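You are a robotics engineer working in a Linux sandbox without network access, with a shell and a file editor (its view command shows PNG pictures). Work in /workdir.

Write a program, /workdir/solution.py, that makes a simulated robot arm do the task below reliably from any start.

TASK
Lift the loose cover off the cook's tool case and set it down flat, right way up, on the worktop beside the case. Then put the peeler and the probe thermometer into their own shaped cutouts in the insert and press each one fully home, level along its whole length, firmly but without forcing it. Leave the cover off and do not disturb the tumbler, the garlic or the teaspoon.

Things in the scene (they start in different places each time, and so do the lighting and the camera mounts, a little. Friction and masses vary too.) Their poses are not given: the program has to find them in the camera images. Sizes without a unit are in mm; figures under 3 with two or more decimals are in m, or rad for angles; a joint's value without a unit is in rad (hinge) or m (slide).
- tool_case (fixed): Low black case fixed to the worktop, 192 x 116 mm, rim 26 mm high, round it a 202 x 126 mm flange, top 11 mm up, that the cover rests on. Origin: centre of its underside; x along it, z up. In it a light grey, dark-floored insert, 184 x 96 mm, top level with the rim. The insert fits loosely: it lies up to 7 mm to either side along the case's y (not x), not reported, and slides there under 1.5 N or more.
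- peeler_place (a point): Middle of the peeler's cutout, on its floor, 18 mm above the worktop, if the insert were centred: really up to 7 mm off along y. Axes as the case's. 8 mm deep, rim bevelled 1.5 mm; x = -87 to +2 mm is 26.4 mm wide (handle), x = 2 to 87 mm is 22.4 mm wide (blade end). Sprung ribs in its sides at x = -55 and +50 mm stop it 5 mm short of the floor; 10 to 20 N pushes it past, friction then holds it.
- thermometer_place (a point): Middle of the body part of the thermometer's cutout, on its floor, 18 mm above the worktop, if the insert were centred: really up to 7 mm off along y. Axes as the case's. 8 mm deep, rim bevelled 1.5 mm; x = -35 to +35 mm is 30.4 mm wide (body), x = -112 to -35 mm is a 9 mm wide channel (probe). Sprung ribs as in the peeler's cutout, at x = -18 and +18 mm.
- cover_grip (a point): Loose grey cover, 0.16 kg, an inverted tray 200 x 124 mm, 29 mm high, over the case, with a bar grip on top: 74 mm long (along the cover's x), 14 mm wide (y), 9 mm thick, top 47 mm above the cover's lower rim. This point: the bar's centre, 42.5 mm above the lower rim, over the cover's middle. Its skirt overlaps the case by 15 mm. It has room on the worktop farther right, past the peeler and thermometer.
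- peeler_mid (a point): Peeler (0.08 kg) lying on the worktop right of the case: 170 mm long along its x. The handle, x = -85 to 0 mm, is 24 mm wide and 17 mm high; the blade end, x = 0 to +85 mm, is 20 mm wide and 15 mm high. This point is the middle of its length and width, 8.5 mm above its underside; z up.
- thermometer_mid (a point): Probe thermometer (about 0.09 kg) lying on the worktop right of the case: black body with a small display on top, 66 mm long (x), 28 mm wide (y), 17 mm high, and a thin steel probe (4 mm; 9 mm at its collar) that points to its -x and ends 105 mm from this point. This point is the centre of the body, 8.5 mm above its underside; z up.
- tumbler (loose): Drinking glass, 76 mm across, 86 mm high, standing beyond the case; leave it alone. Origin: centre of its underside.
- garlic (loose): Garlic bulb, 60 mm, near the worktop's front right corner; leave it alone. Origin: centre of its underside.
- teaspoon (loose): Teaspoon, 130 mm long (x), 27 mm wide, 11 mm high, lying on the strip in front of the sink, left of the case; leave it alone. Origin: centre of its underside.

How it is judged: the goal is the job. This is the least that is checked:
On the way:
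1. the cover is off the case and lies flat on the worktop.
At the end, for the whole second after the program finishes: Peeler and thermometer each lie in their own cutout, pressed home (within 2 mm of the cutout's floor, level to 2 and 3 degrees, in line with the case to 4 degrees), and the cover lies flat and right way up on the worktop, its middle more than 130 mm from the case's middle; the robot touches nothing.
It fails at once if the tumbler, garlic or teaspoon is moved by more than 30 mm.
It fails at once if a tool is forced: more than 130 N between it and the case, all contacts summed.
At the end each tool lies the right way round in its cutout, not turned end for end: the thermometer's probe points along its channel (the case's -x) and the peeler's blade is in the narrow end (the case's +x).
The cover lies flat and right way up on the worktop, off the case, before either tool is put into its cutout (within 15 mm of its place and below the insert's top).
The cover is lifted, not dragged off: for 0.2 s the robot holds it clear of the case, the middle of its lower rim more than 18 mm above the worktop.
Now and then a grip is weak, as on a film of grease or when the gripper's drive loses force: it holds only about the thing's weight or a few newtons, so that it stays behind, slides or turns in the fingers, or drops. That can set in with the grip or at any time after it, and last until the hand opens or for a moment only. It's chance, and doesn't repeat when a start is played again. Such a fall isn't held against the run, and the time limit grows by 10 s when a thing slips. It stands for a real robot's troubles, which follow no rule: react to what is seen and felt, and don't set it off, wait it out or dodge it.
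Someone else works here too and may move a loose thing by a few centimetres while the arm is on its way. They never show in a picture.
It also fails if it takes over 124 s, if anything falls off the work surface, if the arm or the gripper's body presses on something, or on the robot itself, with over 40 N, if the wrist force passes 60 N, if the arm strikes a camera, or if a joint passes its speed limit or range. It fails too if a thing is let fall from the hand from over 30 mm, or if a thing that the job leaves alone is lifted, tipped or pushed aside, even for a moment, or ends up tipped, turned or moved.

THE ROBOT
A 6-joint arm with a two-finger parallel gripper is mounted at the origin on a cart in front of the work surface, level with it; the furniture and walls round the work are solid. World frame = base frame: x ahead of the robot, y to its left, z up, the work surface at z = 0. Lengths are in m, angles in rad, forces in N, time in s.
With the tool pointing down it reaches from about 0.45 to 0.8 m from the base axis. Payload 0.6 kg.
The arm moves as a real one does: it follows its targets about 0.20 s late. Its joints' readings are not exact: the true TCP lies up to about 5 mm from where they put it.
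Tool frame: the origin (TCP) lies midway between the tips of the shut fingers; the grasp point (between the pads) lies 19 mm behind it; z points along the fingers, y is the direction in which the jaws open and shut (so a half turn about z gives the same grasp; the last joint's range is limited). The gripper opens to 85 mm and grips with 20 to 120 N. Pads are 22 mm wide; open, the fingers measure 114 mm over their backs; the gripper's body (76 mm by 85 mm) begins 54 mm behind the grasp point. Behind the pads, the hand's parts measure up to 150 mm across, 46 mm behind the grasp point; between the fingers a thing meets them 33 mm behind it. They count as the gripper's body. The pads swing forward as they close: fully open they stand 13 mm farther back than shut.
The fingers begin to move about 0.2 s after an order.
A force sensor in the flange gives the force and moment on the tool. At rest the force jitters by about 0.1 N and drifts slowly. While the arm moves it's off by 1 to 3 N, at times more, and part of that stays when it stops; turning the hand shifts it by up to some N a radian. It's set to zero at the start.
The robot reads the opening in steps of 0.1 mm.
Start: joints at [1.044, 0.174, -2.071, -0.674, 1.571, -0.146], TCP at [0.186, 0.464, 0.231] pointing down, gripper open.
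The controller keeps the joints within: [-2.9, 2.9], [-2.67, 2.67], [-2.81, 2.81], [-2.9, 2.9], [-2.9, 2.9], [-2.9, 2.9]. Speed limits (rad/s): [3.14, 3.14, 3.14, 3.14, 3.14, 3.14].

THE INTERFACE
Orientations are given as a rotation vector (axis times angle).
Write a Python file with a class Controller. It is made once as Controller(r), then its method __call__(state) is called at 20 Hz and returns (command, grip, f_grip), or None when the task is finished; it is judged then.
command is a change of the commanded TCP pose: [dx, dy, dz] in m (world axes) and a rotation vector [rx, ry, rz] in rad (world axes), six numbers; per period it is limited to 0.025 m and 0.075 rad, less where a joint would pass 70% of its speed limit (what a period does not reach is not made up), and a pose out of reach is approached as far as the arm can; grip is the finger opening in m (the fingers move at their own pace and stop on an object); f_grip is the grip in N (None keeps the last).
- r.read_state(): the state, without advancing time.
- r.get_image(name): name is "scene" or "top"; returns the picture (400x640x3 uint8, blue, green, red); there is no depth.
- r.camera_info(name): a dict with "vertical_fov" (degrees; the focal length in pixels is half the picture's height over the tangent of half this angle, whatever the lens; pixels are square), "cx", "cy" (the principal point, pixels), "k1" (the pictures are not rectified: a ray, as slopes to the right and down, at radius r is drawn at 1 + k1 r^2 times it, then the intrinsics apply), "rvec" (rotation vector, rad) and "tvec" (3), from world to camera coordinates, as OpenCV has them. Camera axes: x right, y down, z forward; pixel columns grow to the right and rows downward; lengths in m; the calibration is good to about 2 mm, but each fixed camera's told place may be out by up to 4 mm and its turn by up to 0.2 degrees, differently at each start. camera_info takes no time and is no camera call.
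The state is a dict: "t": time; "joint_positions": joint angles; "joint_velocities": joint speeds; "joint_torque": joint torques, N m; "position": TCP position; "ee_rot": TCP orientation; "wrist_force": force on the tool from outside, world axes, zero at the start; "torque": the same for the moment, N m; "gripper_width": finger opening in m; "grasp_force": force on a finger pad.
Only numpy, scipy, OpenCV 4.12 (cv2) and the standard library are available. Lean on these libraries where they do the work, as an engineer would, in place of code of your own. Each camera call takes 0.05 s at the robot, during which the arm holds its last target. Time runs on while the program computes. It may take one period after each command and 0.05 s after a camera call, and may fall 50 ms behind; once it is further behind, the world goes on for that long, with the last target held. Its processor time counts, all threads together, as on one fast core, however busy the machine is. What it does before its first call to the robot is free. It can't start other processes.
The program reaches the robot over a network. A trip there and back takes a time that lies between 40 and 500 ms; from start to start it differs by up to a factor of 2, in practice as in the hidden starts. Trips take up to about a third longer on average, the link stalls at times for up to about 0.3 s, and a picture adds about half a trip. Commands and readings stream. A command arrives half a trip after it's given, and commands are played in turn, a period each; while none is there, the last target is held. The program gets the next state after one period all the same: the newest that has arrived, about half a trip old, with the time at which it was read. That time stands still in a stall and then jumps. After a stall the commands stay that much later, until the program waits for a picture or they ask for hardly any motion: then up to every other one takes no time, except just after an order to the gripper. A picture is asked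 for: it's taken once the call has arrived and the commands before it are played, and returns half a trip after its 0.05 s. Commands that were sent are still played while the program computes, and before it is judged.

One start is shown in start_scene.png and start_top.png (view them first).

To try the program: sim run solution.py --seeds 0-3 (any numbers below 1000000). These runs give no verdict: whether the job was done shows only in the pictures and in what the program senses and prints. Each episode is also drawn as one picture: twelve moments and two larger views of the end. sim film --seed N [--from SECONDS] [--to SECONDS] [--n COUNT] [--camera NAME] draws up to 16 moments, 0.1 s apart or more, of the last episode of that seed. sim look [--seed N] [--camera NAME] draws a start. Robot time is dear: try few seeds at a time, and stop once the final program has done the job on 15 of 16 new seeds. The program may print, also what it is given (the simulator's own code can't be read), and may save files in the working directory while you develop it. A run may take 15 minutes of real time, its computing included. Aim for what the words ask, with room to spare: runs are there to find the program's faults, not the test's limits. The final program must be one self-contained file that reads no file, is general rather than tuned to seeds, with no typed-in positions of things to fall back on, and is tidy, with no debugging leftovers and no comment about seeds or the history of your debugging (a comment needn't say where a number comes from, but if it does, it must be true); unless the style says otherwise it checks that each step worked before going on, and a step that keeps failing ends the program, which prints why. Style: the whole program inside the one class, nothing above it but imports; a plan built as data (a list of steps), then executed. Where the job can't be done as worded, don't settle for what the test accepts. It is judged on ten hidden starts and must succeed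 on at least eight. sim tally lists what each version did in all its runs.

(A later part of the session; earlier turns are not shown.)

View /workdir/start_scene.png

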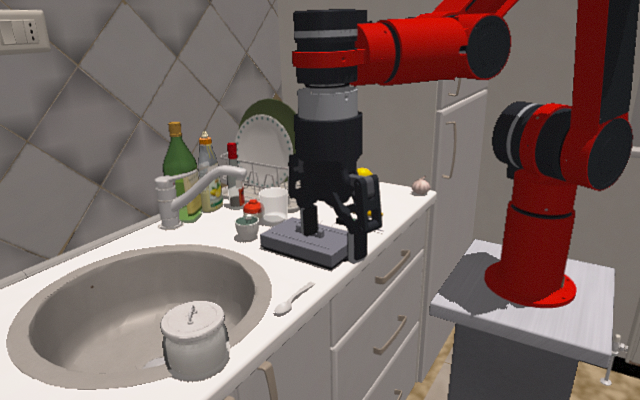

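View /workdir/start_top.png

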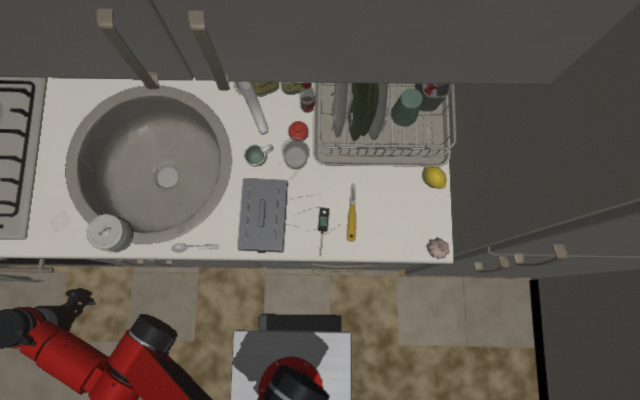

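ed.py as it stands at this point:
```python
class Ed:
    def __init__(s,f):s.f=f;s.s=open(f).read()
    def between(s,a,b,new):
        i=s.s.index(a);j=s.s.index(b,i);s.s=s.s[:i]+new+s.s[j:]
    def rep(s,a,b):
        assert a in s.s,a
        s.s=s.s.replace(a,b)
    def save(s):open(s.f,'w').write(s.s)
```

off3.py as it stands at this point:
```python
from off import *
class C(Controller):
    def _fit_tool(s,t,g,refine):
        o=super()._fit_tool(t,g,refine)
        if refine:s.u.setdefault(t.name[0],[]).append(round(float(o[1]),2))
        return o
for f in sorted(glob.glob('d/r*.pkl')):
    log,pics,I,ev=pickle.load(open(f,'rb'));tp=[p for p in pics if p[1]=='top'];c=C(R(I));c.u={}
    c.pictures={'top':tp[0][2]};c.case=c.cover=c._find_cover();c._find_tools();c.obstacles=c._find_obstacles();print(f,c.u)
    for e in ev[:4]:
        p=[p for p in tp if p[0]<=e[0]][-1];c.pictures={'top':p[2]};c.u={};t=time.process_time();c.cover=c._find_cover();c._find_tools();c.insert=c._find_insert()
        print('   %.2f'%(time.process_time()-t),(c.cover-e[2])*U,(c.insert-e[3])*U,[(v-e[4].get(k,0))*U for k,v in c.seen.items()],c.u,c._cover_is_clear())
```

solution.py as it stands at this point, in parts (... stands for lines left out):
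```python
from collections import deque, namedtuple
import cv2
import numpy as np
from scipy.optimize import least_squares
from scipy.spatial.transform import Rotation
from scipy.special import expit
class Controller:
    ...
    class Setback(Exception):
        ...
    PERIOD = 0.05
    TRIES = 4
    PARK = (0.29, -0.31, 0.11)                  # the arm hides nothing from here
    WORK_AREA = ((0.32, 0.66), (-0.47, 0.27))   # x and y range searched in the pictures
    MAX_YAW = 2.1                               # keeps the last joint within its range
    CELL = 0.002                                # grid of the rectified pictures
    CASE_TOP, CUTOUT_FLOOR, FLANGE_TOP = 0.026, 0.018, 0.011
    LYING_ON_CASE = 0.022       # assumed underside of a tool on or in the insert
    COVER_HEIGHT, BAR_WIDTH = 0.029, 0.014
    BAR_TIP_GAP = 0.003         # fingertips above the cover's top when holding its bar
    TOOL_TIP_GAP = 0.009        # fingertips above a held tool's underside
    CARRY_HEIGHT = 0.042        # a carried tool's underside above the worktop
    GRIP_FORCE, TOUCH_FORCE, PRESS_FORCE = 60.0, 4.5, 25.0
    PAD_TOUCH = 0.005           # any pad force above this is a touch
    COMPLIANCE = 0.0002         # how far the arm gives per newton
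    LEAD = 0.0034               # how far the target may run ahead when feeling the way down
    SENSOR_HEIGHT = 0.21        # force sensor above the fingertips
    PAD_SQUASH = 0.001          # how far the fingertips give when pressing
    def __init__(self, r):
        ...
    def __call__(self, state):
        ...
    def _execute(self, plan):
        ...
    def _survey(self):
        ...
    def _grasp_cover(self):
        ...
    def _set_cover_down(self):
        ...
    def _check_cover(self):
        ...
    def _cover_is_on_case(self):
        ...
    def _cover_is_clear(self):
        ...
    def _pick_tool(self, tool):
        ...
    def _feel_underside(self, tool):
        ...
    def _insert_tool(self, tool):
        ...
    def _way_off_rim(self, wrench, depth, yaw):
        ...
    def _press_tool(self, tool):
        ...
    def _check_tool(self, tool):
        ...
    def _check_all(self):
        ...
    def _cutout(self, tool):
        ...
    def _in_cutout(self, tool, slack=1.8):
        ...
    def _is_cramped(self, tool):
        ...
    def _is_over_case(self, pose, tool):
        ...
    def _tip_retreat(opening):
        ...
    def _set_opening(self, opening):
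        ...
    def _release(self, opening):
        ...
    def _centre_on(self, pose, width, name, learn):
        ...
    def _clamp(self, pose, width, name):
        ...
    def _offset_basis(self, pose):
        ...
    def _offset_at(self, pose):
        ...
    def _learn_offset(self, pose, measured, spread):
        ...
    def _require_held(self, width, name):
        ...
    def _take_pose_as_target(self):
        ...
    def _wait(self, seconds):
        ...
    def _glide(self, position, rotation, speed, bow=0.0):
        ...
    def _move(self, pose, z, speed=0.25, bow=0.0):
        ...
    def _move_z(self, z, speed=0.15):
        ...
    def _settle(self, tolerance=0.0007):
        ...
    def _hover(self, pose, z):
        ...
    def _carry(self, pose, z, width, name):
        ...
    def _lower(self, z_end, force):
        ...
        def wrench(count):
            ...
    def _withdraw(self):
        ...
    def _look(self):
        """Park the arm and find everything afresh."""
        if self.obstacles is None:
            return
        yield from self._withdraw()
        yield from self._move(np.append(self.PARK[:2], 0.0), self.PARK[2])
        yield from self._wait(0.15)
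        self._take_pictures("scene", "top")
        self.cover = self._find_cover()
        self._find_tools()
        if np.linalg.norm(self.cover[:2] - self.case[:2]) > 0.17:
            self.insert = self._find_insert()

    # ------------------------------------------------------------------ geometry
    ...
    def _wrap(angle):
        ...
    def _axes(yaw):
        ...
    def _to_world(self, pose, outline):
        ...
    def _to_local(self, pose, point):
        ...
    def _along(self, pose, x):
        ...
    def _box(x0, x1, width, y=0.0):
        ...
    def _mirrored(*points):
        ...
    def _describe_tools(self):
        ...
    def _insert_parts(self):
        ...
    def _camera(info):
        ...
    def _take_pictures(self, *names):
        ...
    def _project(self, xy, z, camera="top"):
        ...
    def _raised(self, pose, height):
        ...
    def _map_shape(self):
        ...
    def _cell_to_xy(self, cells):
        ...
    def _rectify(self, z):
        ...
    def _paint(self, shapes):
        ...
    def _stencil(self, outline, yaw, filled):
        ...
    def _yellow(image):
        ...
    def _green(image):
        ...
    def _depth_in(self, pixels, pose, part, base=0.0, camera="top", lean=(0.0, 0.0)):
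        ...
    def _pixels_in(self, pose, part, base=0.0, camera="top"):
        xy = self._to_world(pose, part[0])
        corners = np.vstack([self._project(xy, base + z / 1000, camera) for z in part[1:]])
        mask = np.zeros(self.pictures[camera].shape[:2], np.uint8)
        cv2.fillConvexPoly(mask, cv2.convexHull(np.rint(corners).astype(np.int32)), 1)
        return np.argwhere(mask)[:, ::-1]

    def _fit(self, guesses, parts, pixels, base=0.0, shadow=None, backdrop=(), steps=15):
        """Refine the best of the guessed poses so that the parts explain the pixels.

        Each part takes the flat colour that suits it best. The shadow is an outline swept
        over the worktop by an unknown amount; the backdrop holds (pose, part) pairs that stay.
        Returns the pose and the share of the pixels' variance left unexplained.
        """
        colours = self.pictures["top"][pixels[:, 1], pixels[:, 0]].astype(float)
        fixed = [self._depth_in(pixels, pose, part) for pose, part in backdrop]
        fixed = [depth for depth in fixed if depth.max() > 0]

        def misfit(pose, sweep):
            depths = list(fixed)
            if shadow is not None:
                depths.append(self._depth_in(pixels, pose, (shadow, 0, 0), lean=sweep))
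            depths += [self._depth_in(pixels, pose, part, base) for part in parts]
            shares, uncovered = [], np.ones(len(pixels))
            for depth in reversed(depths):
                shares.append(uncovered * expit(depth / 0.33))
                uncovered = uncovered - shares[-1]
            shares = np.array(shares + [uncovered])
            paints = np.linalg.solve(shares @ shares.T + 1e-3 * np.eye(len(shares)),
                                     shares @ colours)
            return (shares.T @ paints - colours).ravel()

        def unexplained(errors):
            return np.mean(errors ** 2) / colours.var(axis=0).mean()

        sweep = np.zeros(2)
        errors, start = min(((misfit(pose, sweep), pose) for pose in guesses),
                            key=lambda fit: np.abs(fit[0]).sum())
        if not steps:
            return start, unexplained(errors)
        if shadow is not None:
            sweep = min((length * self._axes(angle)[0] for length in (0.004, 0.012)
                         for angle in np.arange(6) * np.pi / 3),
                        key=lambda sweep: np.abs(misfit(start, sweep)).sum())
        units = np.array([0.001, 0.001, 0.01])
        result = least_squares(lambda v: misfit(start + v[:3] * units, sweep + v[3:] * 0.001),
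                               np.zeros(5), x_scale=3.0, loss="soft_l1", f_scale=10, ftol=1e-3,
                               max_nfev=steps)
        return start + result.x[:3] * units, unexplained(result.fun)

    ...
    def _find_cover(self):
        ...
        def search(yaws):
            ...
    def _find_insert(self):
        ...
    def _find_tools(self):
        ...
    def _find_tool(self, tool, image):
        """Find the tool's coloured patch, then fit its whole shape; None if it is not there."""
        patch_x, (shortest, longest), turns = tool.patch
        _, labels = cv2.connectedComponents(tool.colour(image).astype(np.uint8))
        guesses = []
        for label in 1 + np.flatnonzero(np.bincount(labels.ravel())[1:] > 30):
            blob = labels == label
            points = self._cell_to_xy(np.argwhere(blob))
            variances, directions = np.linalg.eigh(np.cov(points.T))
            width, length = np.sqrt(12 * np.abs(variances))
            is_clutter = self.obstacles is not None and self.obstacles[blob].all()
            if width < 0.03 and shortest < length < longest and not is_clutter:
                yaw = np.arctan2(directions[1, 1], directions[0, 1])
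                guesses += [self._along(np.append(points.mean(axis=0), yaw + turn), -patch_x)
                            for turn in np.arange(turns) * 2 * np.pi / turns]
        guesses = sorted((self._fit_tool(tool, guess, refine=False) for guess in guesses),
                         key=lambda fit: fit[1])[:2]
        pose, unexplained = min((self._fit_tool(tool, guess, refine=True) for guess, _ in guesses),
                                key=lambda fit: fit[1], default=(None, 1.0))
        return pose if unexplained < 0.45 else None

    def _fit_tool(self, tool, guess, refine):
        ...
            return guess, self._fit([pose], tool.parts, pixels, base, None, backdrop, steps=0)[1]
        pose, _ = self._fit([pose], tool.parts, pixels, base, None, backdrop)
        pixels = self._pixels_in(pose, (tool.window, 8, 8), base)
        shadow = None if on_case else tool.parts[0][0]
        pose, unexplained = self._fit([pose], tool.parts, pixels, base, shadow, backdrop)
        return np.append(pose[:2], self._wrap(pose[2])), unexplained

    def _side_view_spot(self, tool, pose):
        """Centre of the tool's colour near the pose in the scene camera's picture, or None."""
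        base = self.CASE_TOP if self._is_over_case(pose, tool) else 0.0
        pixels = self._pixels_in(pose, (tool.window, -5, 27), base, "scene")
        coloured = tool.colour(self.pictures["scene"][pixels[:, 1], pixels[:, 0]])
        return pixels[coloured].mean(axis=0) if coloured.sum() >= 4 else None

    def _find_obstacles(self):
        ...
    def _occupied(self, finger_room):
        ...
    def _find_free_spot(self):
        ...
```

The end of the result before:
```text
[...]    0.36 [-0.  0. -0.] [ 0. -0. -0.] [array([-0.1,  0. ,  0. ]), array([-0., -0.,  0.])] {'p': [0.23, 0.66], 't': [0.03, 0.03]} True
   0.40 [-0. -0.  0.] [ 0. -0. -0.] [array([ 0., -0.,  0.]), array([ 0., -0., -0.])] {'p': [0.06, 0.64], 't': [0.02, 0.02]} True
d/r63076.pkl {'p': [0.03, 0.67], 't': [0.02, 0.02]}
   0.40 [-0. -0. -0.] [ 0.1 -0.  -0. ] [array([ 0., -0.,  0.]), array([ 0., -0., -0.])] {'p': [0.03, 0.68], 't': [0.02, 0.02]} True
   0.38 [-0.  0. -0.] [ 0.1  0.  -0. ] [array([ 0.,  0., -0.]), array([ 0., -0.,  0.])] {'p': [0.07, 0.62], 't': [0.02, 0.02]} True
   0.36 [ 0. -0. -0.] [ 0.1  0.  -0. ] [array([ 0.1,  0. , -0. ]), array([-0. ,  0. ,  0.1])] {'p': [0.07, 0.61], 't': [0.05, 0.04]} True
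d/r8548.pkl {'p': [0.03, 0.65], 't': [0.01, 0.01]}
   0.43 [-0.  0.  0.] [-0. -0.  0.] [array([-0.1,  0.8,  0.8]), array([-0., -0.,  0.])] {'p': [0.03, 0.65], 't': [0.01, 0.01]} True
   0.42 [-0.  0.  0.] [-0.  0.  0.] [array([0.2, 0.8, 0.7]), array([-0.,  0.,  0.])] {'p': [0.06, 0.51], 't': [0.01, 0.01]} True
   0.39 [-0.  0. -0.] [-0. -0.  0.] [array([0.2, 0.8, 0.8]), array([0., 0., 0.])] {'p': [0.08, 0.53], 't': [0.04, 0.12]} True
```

```bash
cd /workdir; python3 - <<'E'
from ed import Ed
e=Ed('solution.py');rep,between=e.rep,e.between
rep('''        guesses = []
        for label in 1 +''','''        fits = []
        for label in 1 +''')
between('                guesses += [self._along(np.append(points.mean','    def _side_view_spot','''                guesses = [self._along(np.append(points.mean(axis=0), yaw + turn), -patch_x)
                           for turn in np.arange(turns) * 2 * np.pi / turns]
                fits.append(self._fit_tool(tool, guesses))
        pose, unexplained = min(fits, key=lambda fit: fit[1], default=(None, 1.0))
        return pose if unexplained < 0.55 else None

    def _fit_tool(self, tool, guesses):
        """Choose the direction from the tool's body alone, then fit all of it with its shadow."""
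        backdrop = [(self.cover, (self._box(-100, 100, 124), 0, 29)),
                    (self.case, (self._box(-101, 101, 126), 0, 11))]
        if self.insert is not None:
            backdrop += [(self.insert, part) for part in self._insert_parts()]
        body = tool.parts[0][0]
        on_case = self._is_over_case(guesses[0], tool)
        base = self.LYING_ON_CASE if on_case else 0.0
        guesses = [self._raised(guess, base) for guess in guesses]

        bodies = np.vstack([self._to_world(guess, body * [1.1, 1.4]) for guess in guesses])
        pixels = self._pixels_in(np.zeros(3), (bodies * 1000, 8, 8), base)
        pose, _ = self._fit(guesses, tool.parts, pixels, base, None, backdrop)
        pixels = self._pixels_in(pose, (tool.window, 8, 8), base)
        shadow = None if on_case else body
        pose, unexplained = self._fit([pose], tool.parts, pixels, base, shadow, backdrop)
        return np.append(pose[:2], self._wrap(pose[2])), unexplained

''')
rep(", backdrop=(), steps=15):",", backdrop=()):")
between('        def unexplained(errors):','        if shadow is not None:\n            sweep = min','''        sweep = np.zeros(2)
        start = min(guesses, key=lambda pose: np.abs(misfit(pose, sweep)).sum())
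''')
rep("max_nfev=steps)","max_nfev=15)")
rep("        return start + result.x[:3] * units, unexplained(result.fun)","        return start + result.x[:3] * units, np.mean(result.fun ** 2) / colours.var(axis=0).mean()")
rep('''            self.insert = self._find_insert()
''','''            self.insert = self._find_insert()
            self._find_tools()                  # again, now that their backdrop is known
''')
e.save()
e=Ed('off3.py');e.rep("t,g,refine","t,g");e.rep("if refine:","");e.rep("c.insert=c._find_insert()","c.insert=c._find_insert();c._find_tools()");e.rep(";print(f,c.u)","");e.save()
E
OMP_NUM_THREADS=1 OPENBLAS_NUM_THREADS=1 python3 off3.py | sed 's/array//g'
```

```text
   0.37 [-0. -0. -0.] [0. 0. 0.] [([-0.,  0., -0.]), ([0., 0., 0.])] {'p': [0.03, 0.03], 't': [0.03, 0.03]} True
   0.32 [ 0. -0. -0.] [ 0. -0.  0.] [([-0.2,  0.2,  0.1]), ([ 0., -0., -0.])] {'p': [0.23, 0.09], 't': [0.03, 0.03]} True
   0.30 [-0. -0. -0.] [0. 0. 0.] [([ 0. ,  0.1, -0. ]), ([ 0. , -0.2, -0.4])] {'p': [0.11, 0.09], 't': [0.06, 0.05]} True
   0.38 [ 0.  -0.1  0. ] [-0.  0.  0.] [([-0. ,  0.8,  0.8]), ([-0.,  0.,  0.])] {'p': [0.04, 0.04], 't': [0.03, 0.03]} True
   0.38 [ 0.  -0.1  0. ] [-0. -0.  0.] [([0.1, 0.7, 0.8]), ([-0., -0.,  0.])] {'p': [0.1, 0.09], 't': [0.03, 0.03]} True
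   0.34 [-0. -0.  0.] [-0. -0.  0.] [([0. , 1. , 0.7]), ([-0. , -0.2, -0.5])] {'p': [0.09, 0.07], 't': [0.06, 0.05]} True
   0.80 [0. 0. 0.] [ 0.1  0.4 -0. ] [([0.1, 0.8, 0.8]), ([ 0., -0.,  0.])] {'p': [0.05, 0.05], 't': [0.03, 0.03]} True
   0.86 [  32.1 -130.3   -0.1] [ 0.1  0.3 -0. ] [([0. , 0.8, 0.8]), ([ 0.,  0., -0.])] {'p': [0.23, 0.08], 't': [0.03, 0.03]} True
   0.81 [-0.  0.  0.] [ 0.   0.1 -0. ] [([-0.3,  0.4,  0.3]), ([-0.2, -1.2,  2.1])] {'p': [0.34, 0.1], 't': [0.13, 0.07]} True
   0.36 [-0.  -0.3 -0.1] [ 0.1  0.4 -0. ] [([-0.1,  0.8,  0.8]), ([0., 0., 0.])] {'p': [0.03, 0.03], 't': [0.02, 0.02]} True
   0.35 [ 0.   0.1 -0. ] [ 0.1  0.3 -0. ] [([0.1, 0.8, 0.8]), ([-0., -0.,  0.])] {'p': [0.06, 0.06], 't': [0.02, 0.02]} True
   0.36 [-0.  -0.2 -0. ] [ 0.1  0.3 -0. ] [([0.2, 0.7, 0.8]), ([ 0., -0., -0.])] {'p': [0.06, 0.06], 't': [0.02, 0.02]} True
   0.39 [-0.  -0.2 -0. ] [ 0. -0. -0.] [([0.2, 0.9, 0.7]), ([ 0. , -0.1, -0.2])] {'p': [0.1, 0.06], 't': [0.04, 0.04]} True
   0.40 [0.1 0.3 0. ] [-0.   0.4  0. ] [([0. , 0.8, 0.8]), ([ 0., -0., -0.])] {'p': [0.02, 0.02], 't': [0.03, 0.03]} True
   0.36 [-0.1  1.4 -0.1] [-0.   0.3  0. ] [([-0.1,  0.9,  0.8]), ([-0.,  0., -0.])] {'p': [0.13, 0.09], 't': [0.03, 0.03]} True
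   0.37 [0.2 2.3 0.1] [ 0. -0.  0.] [([0. , 1.1, 0.7]), ([ 0. , -0.4, -0.3])] {'p': [0.18, 0.08], 't': [0.12, 0.07]} True
   0.38 [ 0.  0. -0.] [-0.  0.  0.] [([ 475.9, -160.8,    5.6]), ([ 0., -0.,  0.])] {'p': [0.05, 0.05], 't': [0.03, 0.03]} True
   0.36 [0. 0. 0.] [-0. -0.  0.] [([ 475.9, -160.8,    5.5]), ([-0., -0.,  0.])] {'p': [0.05, 0.05], 't': [0.03, 0.03]} True
   0.39 [-0.  0. -0.] [-0.  0.  0.] [([ 475.9, -160.8,    5.6]), ([ 0., -0.,  0.])] {'p': [0.08, 0.08], 't': [0.03, 0.03]} True
   0.37 [ 0.  0. -0.] [-0. -0.  0.] [([ 475.9, -160.8,    5.6]), ([-0., -0.,  0.])] {'p': [0.08, 0.08], 't': [0.03, 0.03]} True
   0.43 [0. 0. 0.] [-0.1  0.4 -0. ] [([0. , 0.8, 0.8]), ([-0.,  0.,  0.])] {'p': [0.03, 0.03], 't': [0.02, 0.02]} True
   0.37 [ 0.1 -0.   0. ] [-0.1  0.3 -0. ] [([-0.2,  0.6,  0.8]), ([-0.,  0., -0.])] {'p': [0.1, 0.07], 't': [0.02, 0.02]} True
   0.35 [ 0.1 -0.  -0. ] [ 0. -0. -0.] [([-0. ,  0.7,  0.8]), ([-0. ,  0.1,  0.3])] {'p': [0.09, 0.08], 't': [0.05, 0.04]} True
   0.43 [ 0. -0. -0.] [-0.  0. -0.] [([-0., -0.,  0.]), ([ 0.,  0., -0.])] {'p': [0.04, 0.04], 't': [0.03, 0.03]} True
   0.39 [-0.8 -0.   0.1] [-0. -0. -0.] [([-0.5, -0.4, -0.5]), ([ 0.,  0., -0.])] {'p': [0.32, 0.1], 't': [0.03, 0.03]} True
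   0.37 [-0.8 -0.   0.1] [-0.  0. -0.] [([-0.2, -0.3,  0.2]), ([0.2, 0.6, 0.9])] {'p': [0.13, 0.11], 't': [0.12, 0.06]} True
   0.43 [ 0. -0.  0.] [0. 0. 0.] [([-0., -0.,  0.]), ([0., 0., 0.])] {'p': [0.03, 0.03], 't': [0.03, 0.03]} True
   0.37 [ 0.1 -0.1  0. ] [ 0. -0.  0.] [([-0. ,  0.3, -0. ]), ([0., 0., 0.])] {'p': [0.14, 0.07], 't': [0.03, 0.03]} True
   0.39 [ 0.  -0.1 -0. ] [ 0. -0.  0.] [([-0.1,  0.2, -0.1]), ([-0. , -0.1, -0.3])] {'p': [0.08, 0.06], 't': [0.06, 0.04]} True
   0.42 [-0.  0. -0.] [ 0.  0. -0.] [([-0. ,  0.2,  0. ]), ([ 0. , -0. ,  0.1])] {'p': [0.03, 0.03], 't': [0.01, 0.01]} True
   0.38 [-0.  0. -0.] [ 0.  0. -0.] [([-0.1, -0.2,  0.1]), ([-0. , -0. ,  0.1])] {'p': [0.12, 0.07], 't': [0.01, 0.01]} True
   0.38 [-0.  0. -0.] [ 0.  0. -0.] [([-0. , -0.1,  0. ]), ([-0.1,  0.1,  0.3])] {'p': [0.08, 0.07], 't': [0.06, 0.05]} True
   0.40 [0. 0. 0.] [ 0. -0.  0.] [([0.1, 0.8, 0.7]), ([ 0., -0.,  0.])] {'p': [0.03, 0.03], 't': [0.02, 0.02]} True
   0.42 [-0. -0. -0.] [ 0. -0.  0.] [([0.1, 0.9, 0.7]), ([ 0., -0.,  0.])] {'p': [0.08, 0.08], 't': [0.02, 0.02]} True
   0.38 [-0. -0. -0.] [ 0. -0.  0.] [([0.1, 0.9, 0.7]), ([ 0. , -0.1, -0.3])] {'p': [0.1, 0.07], 't': [0.05, 0.05]} True
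   0.39 [ 0.  0. -0.] [-0.  0.  0.] [([0.2, 0.8, 0.7]), ([-0.1, -0.9, -0.4])] {'p': [0.03, 0.03], 't': [0.02, 0.02]} True
   0.36 [-0.  0. -0.] [-0.  0.  0.] [([-0.1,  0.5,  0.9]), ([ 0., -0.,  0.])] {'p': [0.12, 0.06], 't': [0.02, 0.02]} True
   0.37 [0. 0. 0.] [-0. -0.  0.] [([0.1, 0.8, 0.8]), ([0. , 0. , 0.1])] {'p': [0.06, 0.06], 't': [0.05, 0.05]} True
   0.38 [ 0.  0. -0.] [-0.  0.  0.] [([-0.1,  0. , -0. ]), ([0.2, 0. , 0.1])] {'p': [0.03, 0.03], 't': [0.03, 0.03]} True
   0.37 [ 0.  0. -0.] [-0.  0.  0.] [([-0.1, -0.3,  0.3]), ([0.2, 0. , 0. ])] {'p': [0.36, 0.07], 't': [0.03, 0.03]} True
   0.37 [ 0.  0. -0.] [-0.  0.  0.] [([ 0. , -0.1,  0. ]), ([-0. ,  0. ,  0.1])] {'p': [0.07, 0.07], 't': [0.04, 0.04]} True
   0.38 [-0. -0.  0.] [ 0.  0. -0.] [([-0., -0., -0.]), ([-0., -0.,  0.])] {'p': [0.03, 0.03], 't': [0.03, 0.03]} True
   0.40 [-0. -0.  0.] [ 0. -0. -0.] [([-0.,  0.,  0.]), ([-0.,  0.,  0.])] {'p': [0.05, 0.05], 't': [0.03, 0.03]} True
   0.37 [-0.  0. -0.] [ 0.  0. -0.] [([-0.2,  0.1,  0.2]), ([-0., -0.,  0.])] {'p': [0.24, 0.07], 't': [0.03, 0.03]} True
   0.40 [-0. -0.  0.] [ 0. -0. -0.] [([ 0., -0.,  0.]), ([-0.,  0.,  0.])] {'p': [0.07, 0.07], 't': [0.02, 0.02]} True
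   0.38 [-0. -0. -0.] [ 0.1 -0.  -0. ] [([-0.,  0., -0.]), ([-0.,  0., -0.])] {'p': [0.03, 0.03], 't': [0.02, 0.02]} True
   0.34 [-0.  0. -0.] [ 0.1  0.  -0. ] [([-0.,  0., -0.]), ([-0.,  0., -0.])] {'p': [0.07, 0.07], 't': [0.02, 0.02]} True
   0.36 [ 0. -0. -0.] [ 0.1  0.  -0. ] [([-0.1, -0.1,  0. ]), ([-0. ,  0. ,  0.1])] {'p': [0.07, 0.07], 't': [0.05, 0.04]} True
   0.43 [-0.  0.  0.] [-0. -0.  0.] [([-0. ,  0.8,  0.8]), ([-0., -0.,  0.])] {'p': [0.03, 0.03], 't': [0.01, 0.01]} True
   0.42 [-0.  0.  0.] [-0.  0.  0.] [([0.1, 0.7, 0.8]), ([0., 0., 0.])] {'p': [0.07, 0.06], 't': [0.01, 0.01]} True
   0.38 [-0.  0. -0.] [-0. -0.  0.] [([0.3, 0.9, 0.7]), ([ 0. , -0.2, -0.3])] {'p': [0.08, 0.06], 't': [0.04, 0.04]} True
```

```bash
cd /workdir; cat > inj.py <<'E'

_Logged = Controller
class Controller(_Logged):
    DROPS={34718:('cover',.25),57320:('cover',.55),44525:('peeler',.93),29296:('thermometer',.75)}
    def _carry(s,pose,z,w,name):
        d=s.DROPS.get(s.key); y0=s.target[1]; s.done=getattr(s,'done',set()); n=0
        for c in super()._carry(pose,z,w,name):
            if d and d[0]==name and 'drop' not in s.done and (s.target[1]-y0)/(pose[1]-y0)>d[1]:
                s.done.add('drop'); s.say('INJECT drop'); s.opening=w+.006; s.reclose=6
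            yield c
    def __call__(s,st):
        if getattr(s,'reclose',0):
            s.reclose-=1
            if not s.reclose: s.opening=0.
        return super().__call__(st)
    def _clamp(s,pose,w,name):
        yield from super()._clamp(pose,w,name)
        s.done=getattr(s,'done',set())
        if name in('peeler','thermometer') and name not in s.done:
            s.done.add(name); sg=1 if name=='peeler' else -1
            if s.key==57525: s.held_x+=.0055*sg; s.say('INJECT x')
            if s.key==21529: s.offset[1]+=.0045*sg; s.say('INJECT y')
E
cat solution.py wrap.py inj.py > devi.py; sim run devi.py --seeds 3,5,6,10,12,14 | grep -v -e side -e drawn
```

```text
seed 3: ran (98.92 s, 1.8 s of it while the program computed)
  peaks (forces smoothed over 0.04 s; joint_speed as a share of its limit): {'wrist_N': 34.6, 'joint_speed': 0.3}; upsets: ['peeler was moved 25 mm at 2.7 s']
  printed:
    8.0 offs meas 2.2 pred 0.0 sp 1.0 yaw 2 [-0.   2.1  0. ] True
    10.0 lower 4N z-wt 40.9 wt 0.0 dt 1.2 F [-1.8  0.1  4.6] at [-1.1  6.6] dxy [1.4 0.1]
    18.6 lower 4N z-wt 31.5 wt 1.7 dt 2.9 F [-1.9  0.8  6. ] at [15.2  4. ] dxy [ 1.7 -1.2]
    21.1 look cov [ 480.3 -269.9    0.3] ins [457.5  73.1   2. ] ('p', [-5.0, -239.9, -2.6]) ('t', [-42.6, -127.1, -8.4])
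    27.8 lower 4N z-wt 9.0 wt 1.7 dt 2.0 dxy [-0.  0.]
    29.2 offs meas -0.7 pred 2.1 sp 1.0 yaw -1 [-0.3  1.8  9.7] True
    35.8 lower 25N z-wt 27.2 wt 1.7 dt 3.6 F [-5.7 -1.3 27.3] at [-0.3 -0.1] dxy [-0.4 -0.1]
    40.1 lower 25N z-wt 34.3 wt 1.7 dt 2.4 F [-12.6  -1.3  25.3] at [13.9  0. ] dxy [2.  0.2]
    45.5 lower 25N z-wt 31.7 wt 1.7 dt 3.8 F [-6.5  0.4 25.1] at [ 1.3 -1.5] dxy [2. 0.]
    48.2 look cov [ 480.3 -269.9    0.3] ins [457.5  74.4   2. ] ('p', [1.0, -0.2, 0.2]) ('t', [-42.6, -128.4, -8.4])
    55.0 lower 4N z-wt 9.0 wt 1.7 dt 2.0 dxy [-0. -0.]
    56.7 offs meas 0.2 pred 0.2 sp 1.0 yaw -6 [-0.2  1.8  9.6] True
    57.8 INJECT drop
    58.9 s: try 1 to put the thermometer away failed: the thermometer slipped out of the fingers
    61.4 look cov [ 480.2 -269.9    0.3] ins [457.5  74.5   2. ] ('p', [1.1, -0.3, 0.2]) ('t', [-11.4, -10.6, -4.9])
    69.6 lower 4N z-wt 42.1 wt 1.7 dt 4.2 F [-1.9 -0.4  5.6] at [ -7.9 -10.5] dxy [ 1.5 -0.2]
    73.0 lower 4N z-wt 34.1 wt 1.7 dt 2.1 dxy [-0. -0.]
    74.2 offs meas 0.3 pred 1.4 sp 1.0 yaw -3 [-0.7  1.3  7.8] True
    80.1 lower 25N z-wt 29.9 wt 1.7 dt 4.5 F [-9.5 -1.1 25. ] at [27.7  1. ] dxy [-0.4 -0.5]
    85.5 lower 25N z-wt 26.3 wt 1.7 dt 4.4 F [-4.  -0.6 25.1] at [-1.2  5.9] dxy [ 0.5 -0.6]
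    90.0 lower 25N z-wt 34.0 wt 1.7 dt 2.6 F [-15.9   0.5  25.1] at [13.3 -4.2] dxy [ 1.7 -0.1]
    93.6 lower 25N z-wt 34.0 wt 1.7 dt 2.4 F [-12.6  -0.3  25.3] at [ 5.2 -0.2] dxy [1.2 0.1]
    96.1 look cov [ 480.3 -269.9    0.3] ins [457.4  75.    2. ] ('p', [1.1, -0.3, 0.3]) ('t', [-0.1, -0.9, -0.1])
    Done: the cover is off and both tools are home.
    key 29296
seed 5: ran (93.18 s, 1.4 s of it while the program computed)
  peaks (forces smoothed over 0.04 s; joint_speed as a share of its limit): {'wrist_N': 40.76, 'joint_speed': 0.3}
  printed:
    8.2 offs meas -1.1 pred 0.0 sp 1.0 yaw -5 [-0.1 -1.   0. ] True
    10.2 lower 4N z-wt 40.9 wt 0.0 dt 1.3 F [-2.8 -0.7  7. ] at [11.4 21. ] dxy [1.7 0.3]
    18.9 lower 4N z-wt 34.6 wt 1.7 dt 2.6 F [-1.8  0.9  4.7] at [ 73.2 -13.7] dxy [ 1.1 -0.7]
    21.4 look cov [ 474.8 -273.3    0.2] ins [474.  103.7  -5. ] ('p', [25.3, -198.8, 4.0]) ('t', [-6.5, -231.4, 1.7])
    28.8 lower 4N z-wt 9.0 wt 1.7 dt 2.2 dxy [-0.  0.]
    30.2 offs meas -4.0 pred -1.0 sp 1.0 yaw -1 [ 0.4 -1.5 11.4] True
    30.4 INJECT y
    35.9 lower 25N z-wt 35.1 wt 1.7 dt 2.9 F [-6.7 -1.  25.2] at [1.6 9.2] dxy [3.1 0.9]
    39.4 lower 25N z-wt 34.9 wt 1.7 dt 2.6 F [-7.1 -0.7 25.9] at [ 1.3 13.2] dxy [3.2 0.5]
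    43.6 lower 25N z-wt 27.2 wt 1.7 dt 3.4 F [-5.2 -0.6 25.8] at [-0.6  1.2] dxy [-0.8 -0.4]
    48.9 lower 25N z-wt 34.3 wt 1.7 dt 3.2 F [-7.  -0.1 25.1] at [7.8 1.9] dxy [2.5 0.6]
    55.1 lower 25N z-wt 31.7 wt 1.7 dt 4.5 F [-4.9  0.5 25.2] at [0.8 2.3] dxy [2.  0.3]
    57.9 look cov [ 474.9 -273.3    0.2] ins [474.1 104.5  -5. ] ('p', [0.8, -0.7, 0.0]) ('t', [-6.5, -232.3, 1.7])
    65.1 lower 4N z-wt 9.0 wt 1.7 dt 2.2 dxy [-0.  0.]
    66.8 offs meas -5.0 pred -5.0 sp 1.0 yaw -3 [-0.  -2.  11.2] True
    66.8 INJECT y
    73.1 lower 25N z-wt 35.0 wt 1.7 dt 3.4 F [-5.7  0.7 25.1] at [ -1.8 -14.4] dxy [2.7 0. ]
    78.0 lower 25N z-wt 27.2 wt 1.7 dt 4.0 F [-8.5  3.  25.7] at [ 1.8 -1.1] dxy [-0.7  0.5]
    83.8 lower 25N z-wt 34.0 wt 1.7 dt 3.8 F [-8.  -0.4 25.1] at [8.7 1.5] dxy [1.8 0.2]
    87.5 lower 25N z-wt 33.9 wt 1.7 dt 2.5 F [-23.2   0.6  31.6] at [ 8.1 -0.7] dxy [0.5 0.5]
    90.1 look cov [ 474.9 -273.3    0.2] ins [474.  103.6  -5. ] ('p', [0.8, -0.6, 0.0]) ('t', [-0.7, -0.7, 0.1])
    Done: the cover is off and both tools are home.
    key 21529
seed 6: ran (95.31 s, 1.68 s of it while the program computed)
  peaks (forces smoothed over 0.04 s; joint_speed as a share of its limit): {'wrist_N': 32.21, 'joint_speed': 0.34}
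  printed:
    8.1 offs meas -2.2 pred 0.0 sp 1.1 yaw -3 [-0.1 -2.1  0. ] True
    10.0 lower 4N z-wt 40.9 wt 0.0 dt 1.2 F [-3.2 -0.5  7.2] at [ 8.8 17.8] dxy [1.3 0.2]
    13.9 INJECT drop
    14.8 s: try 1 to take the cover off failed: the cover slipped out of the fingers
    16.3 look cov [ 447.4 -143.3   -3.7] ins [470.1  92.9  -2.8] ('p', [-2.3, -201.0, -8.9])
    23.9 lower 4N z-wt 37.9 wt 1.7 dt 4.2 F [-2.   0.5  4.7] at [21.5 38.8] dxy [ 1.3 -0.4]
    29.4 lower 4N z-wt 38.6 wt 1.7 dt 1.8 F [-2.3 -0.3  4.7] at [19.1 37. ] dxy [ 1.3 -0.5]
    35.5 lower 4N z-wt 39.5 wt 1.7 dt 1.7 F [-0.6  1.3  4.7] at [  5.  -43.8] dxy [ 1.  -0.6]
    37.9 look cov [ 482.  -281.3    1. ] ins [470.1  92.9  -2.8] ('p', [-1.7, -203.5, -10.6]) ('t', [-10.4, -225.5, -10.3])
    44.9 lower 4N z-wt 9.0 wt 1.7 dt 2.1 dxy [-0. -0.]
    46.5 offs meas -2.9 pred -2.1 sp 1.0 yaw -13 [-0.4 -2.2  2.9] True
    52.9 lower 25N z-wt 27.2 wt 1.7 dt 3.8 F [-3.7  0.7 25.6] at [-4.2 -4.3] dxy [-0.3 -0.2]
    57.7 lower 25N z-wt 34.3 wt 1.7 dt 2.8 F [-11.4  -0.4  25.4] at [12.3 -2.4] dxy [2.3 0.6]
    63.4 lower 25N z-wt 31.8 wt 1.7 dt 4.1 F [-5.4  1.8 25.4] at [ 0.1 -3.8] dxy [1.4 0.3]
    66.1 look cov [ 482.  -281.4    1. ] ins [470.   92.8  -2.8] ('p', [1.2, -0.3, 0.1]) ('t', [-10.4, -225.3, -10.3])
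    73.0 lower 4N z-wt 9.0 wt 1.7 dt 2.0 dxy [-0.1  0. ]
    74.5 offs meas -1.3 pred -3.0 sp 1.1 yaw -13 [-0.7 -2.3 -1.7] True
    82.0 lower 25N z-wt 27.2 wt 1.7 dt 4.7 F [-2.9  1.7 25. ] at [-4.1 -3.1] dxy [0.2 0.1]
    86.5 lower 25N z-wt 34.0 wt 1.7 dt 2.6 F [-15.8  -0.2  26.6] at [11.6 -1.7] dxy [1.2 0.1]
    89.9 lower 25N z-wt 34.0 wt 1.7 dt 2.2 F [-14.9   0.6  25.3] at [ 6.3 -3.1] dxy [ 1.1 -0. ]
    92.5 look cov [ 482.  -281.3    1. ] ins [470.   92.4  -2.8] ('p', [1.4, -0.2, 0.1]) ('t', [-0.0, -0.5, 0.1])
    Done: the cover is off and both tools are home.
    key 57320
seed 10: ran (77.56 s, 1.9 s of it while the program computed)
  peaks (forces smoothed over 0.04 s; joint_speed as a share of its limit): {'wrist_N': 40.88, 'joint_speed': 0.34}
  printed:
    7.9 offs meas -2.8 pred 0.0 sp 1.0 yaw -8 [-0.2 -2.7  0. ] True
    9.9 lower 4N z-wt 40.9 wt 0.0 dt 1.2 F [-2.3 -0.1  5.5] at [15.4 16.2] dxy [1.3 0.1]
    18.4 lower 4N z-wt 31.5 wt 1.7 dt 2.8 F [-1.4  0.8  5.7] at [8.1 1.1] dxy [ 1.6 -1.3]
    20.9 look cov [ 477.2 -267.8    0.1] ins [479.6  81.9  -8.2] ('p', [31.7, -260.8, 11.6]) ('t', [-12.7, -119.8, -2.6])
    27.5 lower 4N z-wt 9.0 wt 1.7 dt 1.9 dxy [-0.  0.]
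    28.8 offs meas -6.5 pred -2.7 sp 1.0 yaw 3 [ 0.9 -3.2 12.3] True
    31.3 INJECT drop
    32.3 s: try 1 to put the peeler away failed: the peeler slipped out of the fingers
    34.9 look cov [ 477.2 -267.8    0.1] ins [479.6  82.   -8.2] ('p', [-0.3, -0.1, -1.1]) ('t', [-12.7, -119.9, -2.6])
    43.2 lower 25N z-wt 34.3 wt 1.7 dt 4.0 F [-5.5 -1.  25.3] at [1.5 2.5] dxy [ 1.1 -0.1]
    47.2 lower 25N z-wt 31.7 wt 1.7 dt 2.5 F [-15.    1.   25.4] at [2.3 1.1] dxy [1.1 1.1]
    49.9 look cov [ 477.2 -267.8    0.1] ins [480.1  85.7  -8.2] ('p', [1.4, -0.4, 0.2]) ('t', [-12.7, -123.6, -2.6])
    56.6 lower 4N z-wt 9.0 wt 1.7 dt 1.9 dxy [-0.1 -0. ]
    58.3 offs meas -4.8 pred -4.8 sp 1.0 yaw -11 [ 0.9 -3.2 12.4] True
    64.5 lower 25N z-wt 27.2 wt 1.7 dt 4.0 F [-3.6 -0.6 25.2] at [-3.8 -0.9] dxy [-0.4 -0.2]
    68.9 lower 25N z-wt 34.0 wt 1.7 dt 2.6 F [-14.8   0.5  25.2] at [14.3 -1. ] dxy [1.9 0.2]
    72.3 lower 25N z-wt 33.9 wt 1.7 dt 2.2 F [-22.2   1.8  33.3] at [ 7.8 -0.4] dxy [0.5 0.7]
    74.9 look cov [ 477.2 -267.8    0.1] ins [480.3  87.2  -8.2] ('p', [1.3, -0.4, 0.1]) ('t', [-0.4, -0.4, 0.1])
    Done: the cover is off and both tools are home.
    key 44525
seed 12: ran (110.56 s, 1.82 s of it while the program computed)
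  peaks (forces smoothed over 0.04 s; joint_speed as a share of its limit): {'wrist_N': 31.87, 'joint_speed': 0.33}
  printed:
    7.9 offs meas -3.2 pred 0.0 sp 1.1 yaw -8 [-0.3 -3.   0. ] True
    10.0 lower 4N z-wt 40.9 wt 0.0 dt 1.3 F [-2.2 -0.8  6.5] at [ 8.1 33.1] dxy [1.6 0.3]
    19.3 lower 4N z-wt 31.5 wt 1.7 dt 3.1 F [-1.2  1.   5. ] at [ 12.2 -13.1] dxy [ 1.6 -1.2]
    21.8 look cov [ 476.2 -273.5   -0.1] ins [461.7 117.5  -7.5] ('p', [37.8, -303.7, -2.7]) ('t', [7.1, -169.3, 6.3])
    29.1 lower 4N z-wt 9.0 wt 1.7 dt 2.3 dxy [-0.  0.]
    30.5 offs meas -6.7 pred -3.0 sp 1.0 yaw -10 [-0.5 -3.3 11.1] True
    30.7 INJECT x
    37.3 lower 25N z-wt 35.1 wt 1.7 dt 3.2 F [-6.1 -0.4 25. ] at [1.1 3.2] dxy [3.4 0.9]
    37.9 s: try 1 to put the peeler away failed: the peeler did not enter its cutout
    41.3 look cov [ 476.2 -273.5   -0.1] ins [461.7 117.7  -7.5] ('p', [4.8, 0.4, 1.1]) ('t', [7.0, -169.6, 6.3])
    50.6 lower 4N z-wt 41.4 wt 1.7 dt 4.8 F [-1.7  1.8  5.1] at [  8.6 -13.5] dxy [0.8 0.8]
    54.3 lower 4N z-wt 33.4 wt 1.7 dt 2.3 dxy [-0. -0.]
    55.2 offs meas -6.7 pred -3.1 sp 1.0 yaw -6 [-0.1 -5.1  4.9] True
    60.2 lower 25N z-wt 32.2 wt 1.7 dt 3.4 F [-7.5 -0.6 25. ] at [-0.6  7.9] dxy [1.  1.2]
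    66.2 lower 25N z-wt 34.3 wt 1.7 dt 3.9 F [-8.3 -0.4 27.9] at [6.8 0.7] dxy [0.1 0.4]
    70.5 lower 25N z-wt 31.7 wt 1.7 dt 2.7 F [-17.2   0.8  25. ] at [ 9.4 -0.9] dxy [0.7 1.4]
    73.4 look cov [ 476.2 -273.5   -0.1] ins [461.7 117.8  -7.5] ('p', [1.3, -0.6, -0.1]) ('t', [6.8, -169.7, 6.3])
    80.8 lower 4N z-wt 9.0 wt 1.7 dt 2.2 dxy [-0.  0.]
    82.5 offs meas -5.9 pred -6.1 sp 1.0 yaw -1 [-0.3 -5.1  4.7] True
    82.6 INJECT x
    89.3 lower 25N z-wt 33.1 wt 1.7 dt 4.3 F [-4.5 -0.5 25.3] at [-21.4   1.9] dxy [2.5 0.1]
    94.0 lower 25N z-wt 27.2 wt 1.7 dt 3.7 F [-3.8  0.  25.5] at [-5.4  3.5] dxy [-0.5 -0.3]
    99.9 lower 25N z-wt 34.0 wt 1.7 dt 3.9 F [-7.7  0.3 25.3] at [ 8.5 -2.8] dxy [1.9 0.4]
    105.0 lower 25N z-wt 34.0 wt 1.7 dt 3.6 F [-6.3  1.2 25.2] at [3.5 0.2] dxy [2.3 0.1]
    107.6 look cov [ 476.2 -273.5   -0.1] ins [461.7 117.6  -7.5] ('p', [1.4, -0.6, -0.0]) ('t', [-0.4, -0.7, 0.2])
    Done: the cover is off and both tools are home.
    key 57525
seed 14: ran (101.54 s, 1.68 s of it while the program computed)
  peaks (forces smoothed over 0.04 s; joint_speed as a share of its limit): {'wrist_N': 35.24, 'joint_speed': 0.32}
  printed:
    7.8 offs meas -6.9 pred 0.0 sp 1.0 yaw 8 [ 0.6 -6.6  0. ] True
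    10.0 lower 4N z-wt 40.9 wt 0.0 dt 1.3 F [-2.6 -0.6  5.3] at [18.7 29.2] dxy [1.1 0.1]
    13.7 INJECT drop
    14.6 s: try 1 to take the cover off failed: the cover slipped out of the fingers
    22.9 lower 4N z-wt 48.2 wt 1.7 dt 2.9 F [-2.1  0.4  6.2] at [-8.1 27.2] dxy [ 1.1 -0.1]
    28.7 lower 4N z-wt 50.6 wt 1.7 dt 1.7 F [-1.7  0.7  4.9] at [-12.7   2.2] dxy [ 1.4 -0.2]
    36.9 lower 4N z-wt 35.2 wt 1.7 dt 2.6 F [-0.6  1.4  4.8] at [ -7.2 -53.8] dxy [ 0.9 -0.6]
    39.4 look cov [ 463.3 -274.6    0.6] ins [473.6  94.6   8.4] ('p', [-34.9, -278.5, -2.8]) ('t', [-65.1, -132.3, -16.9])
    47.0 lower 4N z-wt 9.0 wt 1.7 dt 2.3 dxy [-0. -0.]
    48.4 offs meas -10.0 pred -6.6 sp 1.0 yaw 6 [ 0.4 -7.  10.9] True
    56.3 lower 25N z-wt 27.2 wt 1.7 dt 4.6 F [-3.8 -1.3 25.3] at [ 0.  -0.8] dxy [ 0.5 -0.1]
    61.4 lower 25N z-wt 34.3 wt 1.7 dt 3.0 F [-10.1  -0.   25.8] at [9.6 1.9] dxy [ 2.4 -0.1]
    67.6 lower 25N z-wt 31.7 wt 1.7 dt 4.5 F [-5.1 -0.8 25. ] at [1.2 3.3] dxy [1.9 0.2]
    70.4 look cov [ 463.6 -274.7    0.5] ins [473.5  95.2   8.4] ('p', [1.1, -0.2, 0.3]) ('t', [-65.1, -132.9, -16.9])
    78.0 lower 4N z-wt 9.0 wt 1.7 dt 2.3 dxy [-0.  0.]
    79.7 offs meas -7.2 pred -8.5 sp 1.0 yaw -9 [ 2.5 -6.5 10.7] True
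    87.0 lower 25N z-wt 27.3 wt 1.7 dt 4.9 F [-5.4 -1.4 25.3] at [-3.4  4.7] dxy [-0.6 -0. ]
    92.1 lower 25N z-wt 34.0 wt 1.7 dt 3.0 F [-15.7  -1.1  25.3] at [12.2  4.5] dxy [ 2.  -0.4]
    95.8 lower 25N z-wt 33.9 wt 1.7 dt 2.5 F [-19.3  -1.4  27. ] at [7.2 0.6] dxy [0.9 0. ]
    98.5 look cov [ 464.4 -274.7    0.5] ins [473.4  95.9   8.4] ('p', [1.1, -0.2, 0.4]) ('t', [-0.1, -0.4, -0.1])
    Done: the cover is off and both tools are home.
    key 34718
6 run
```

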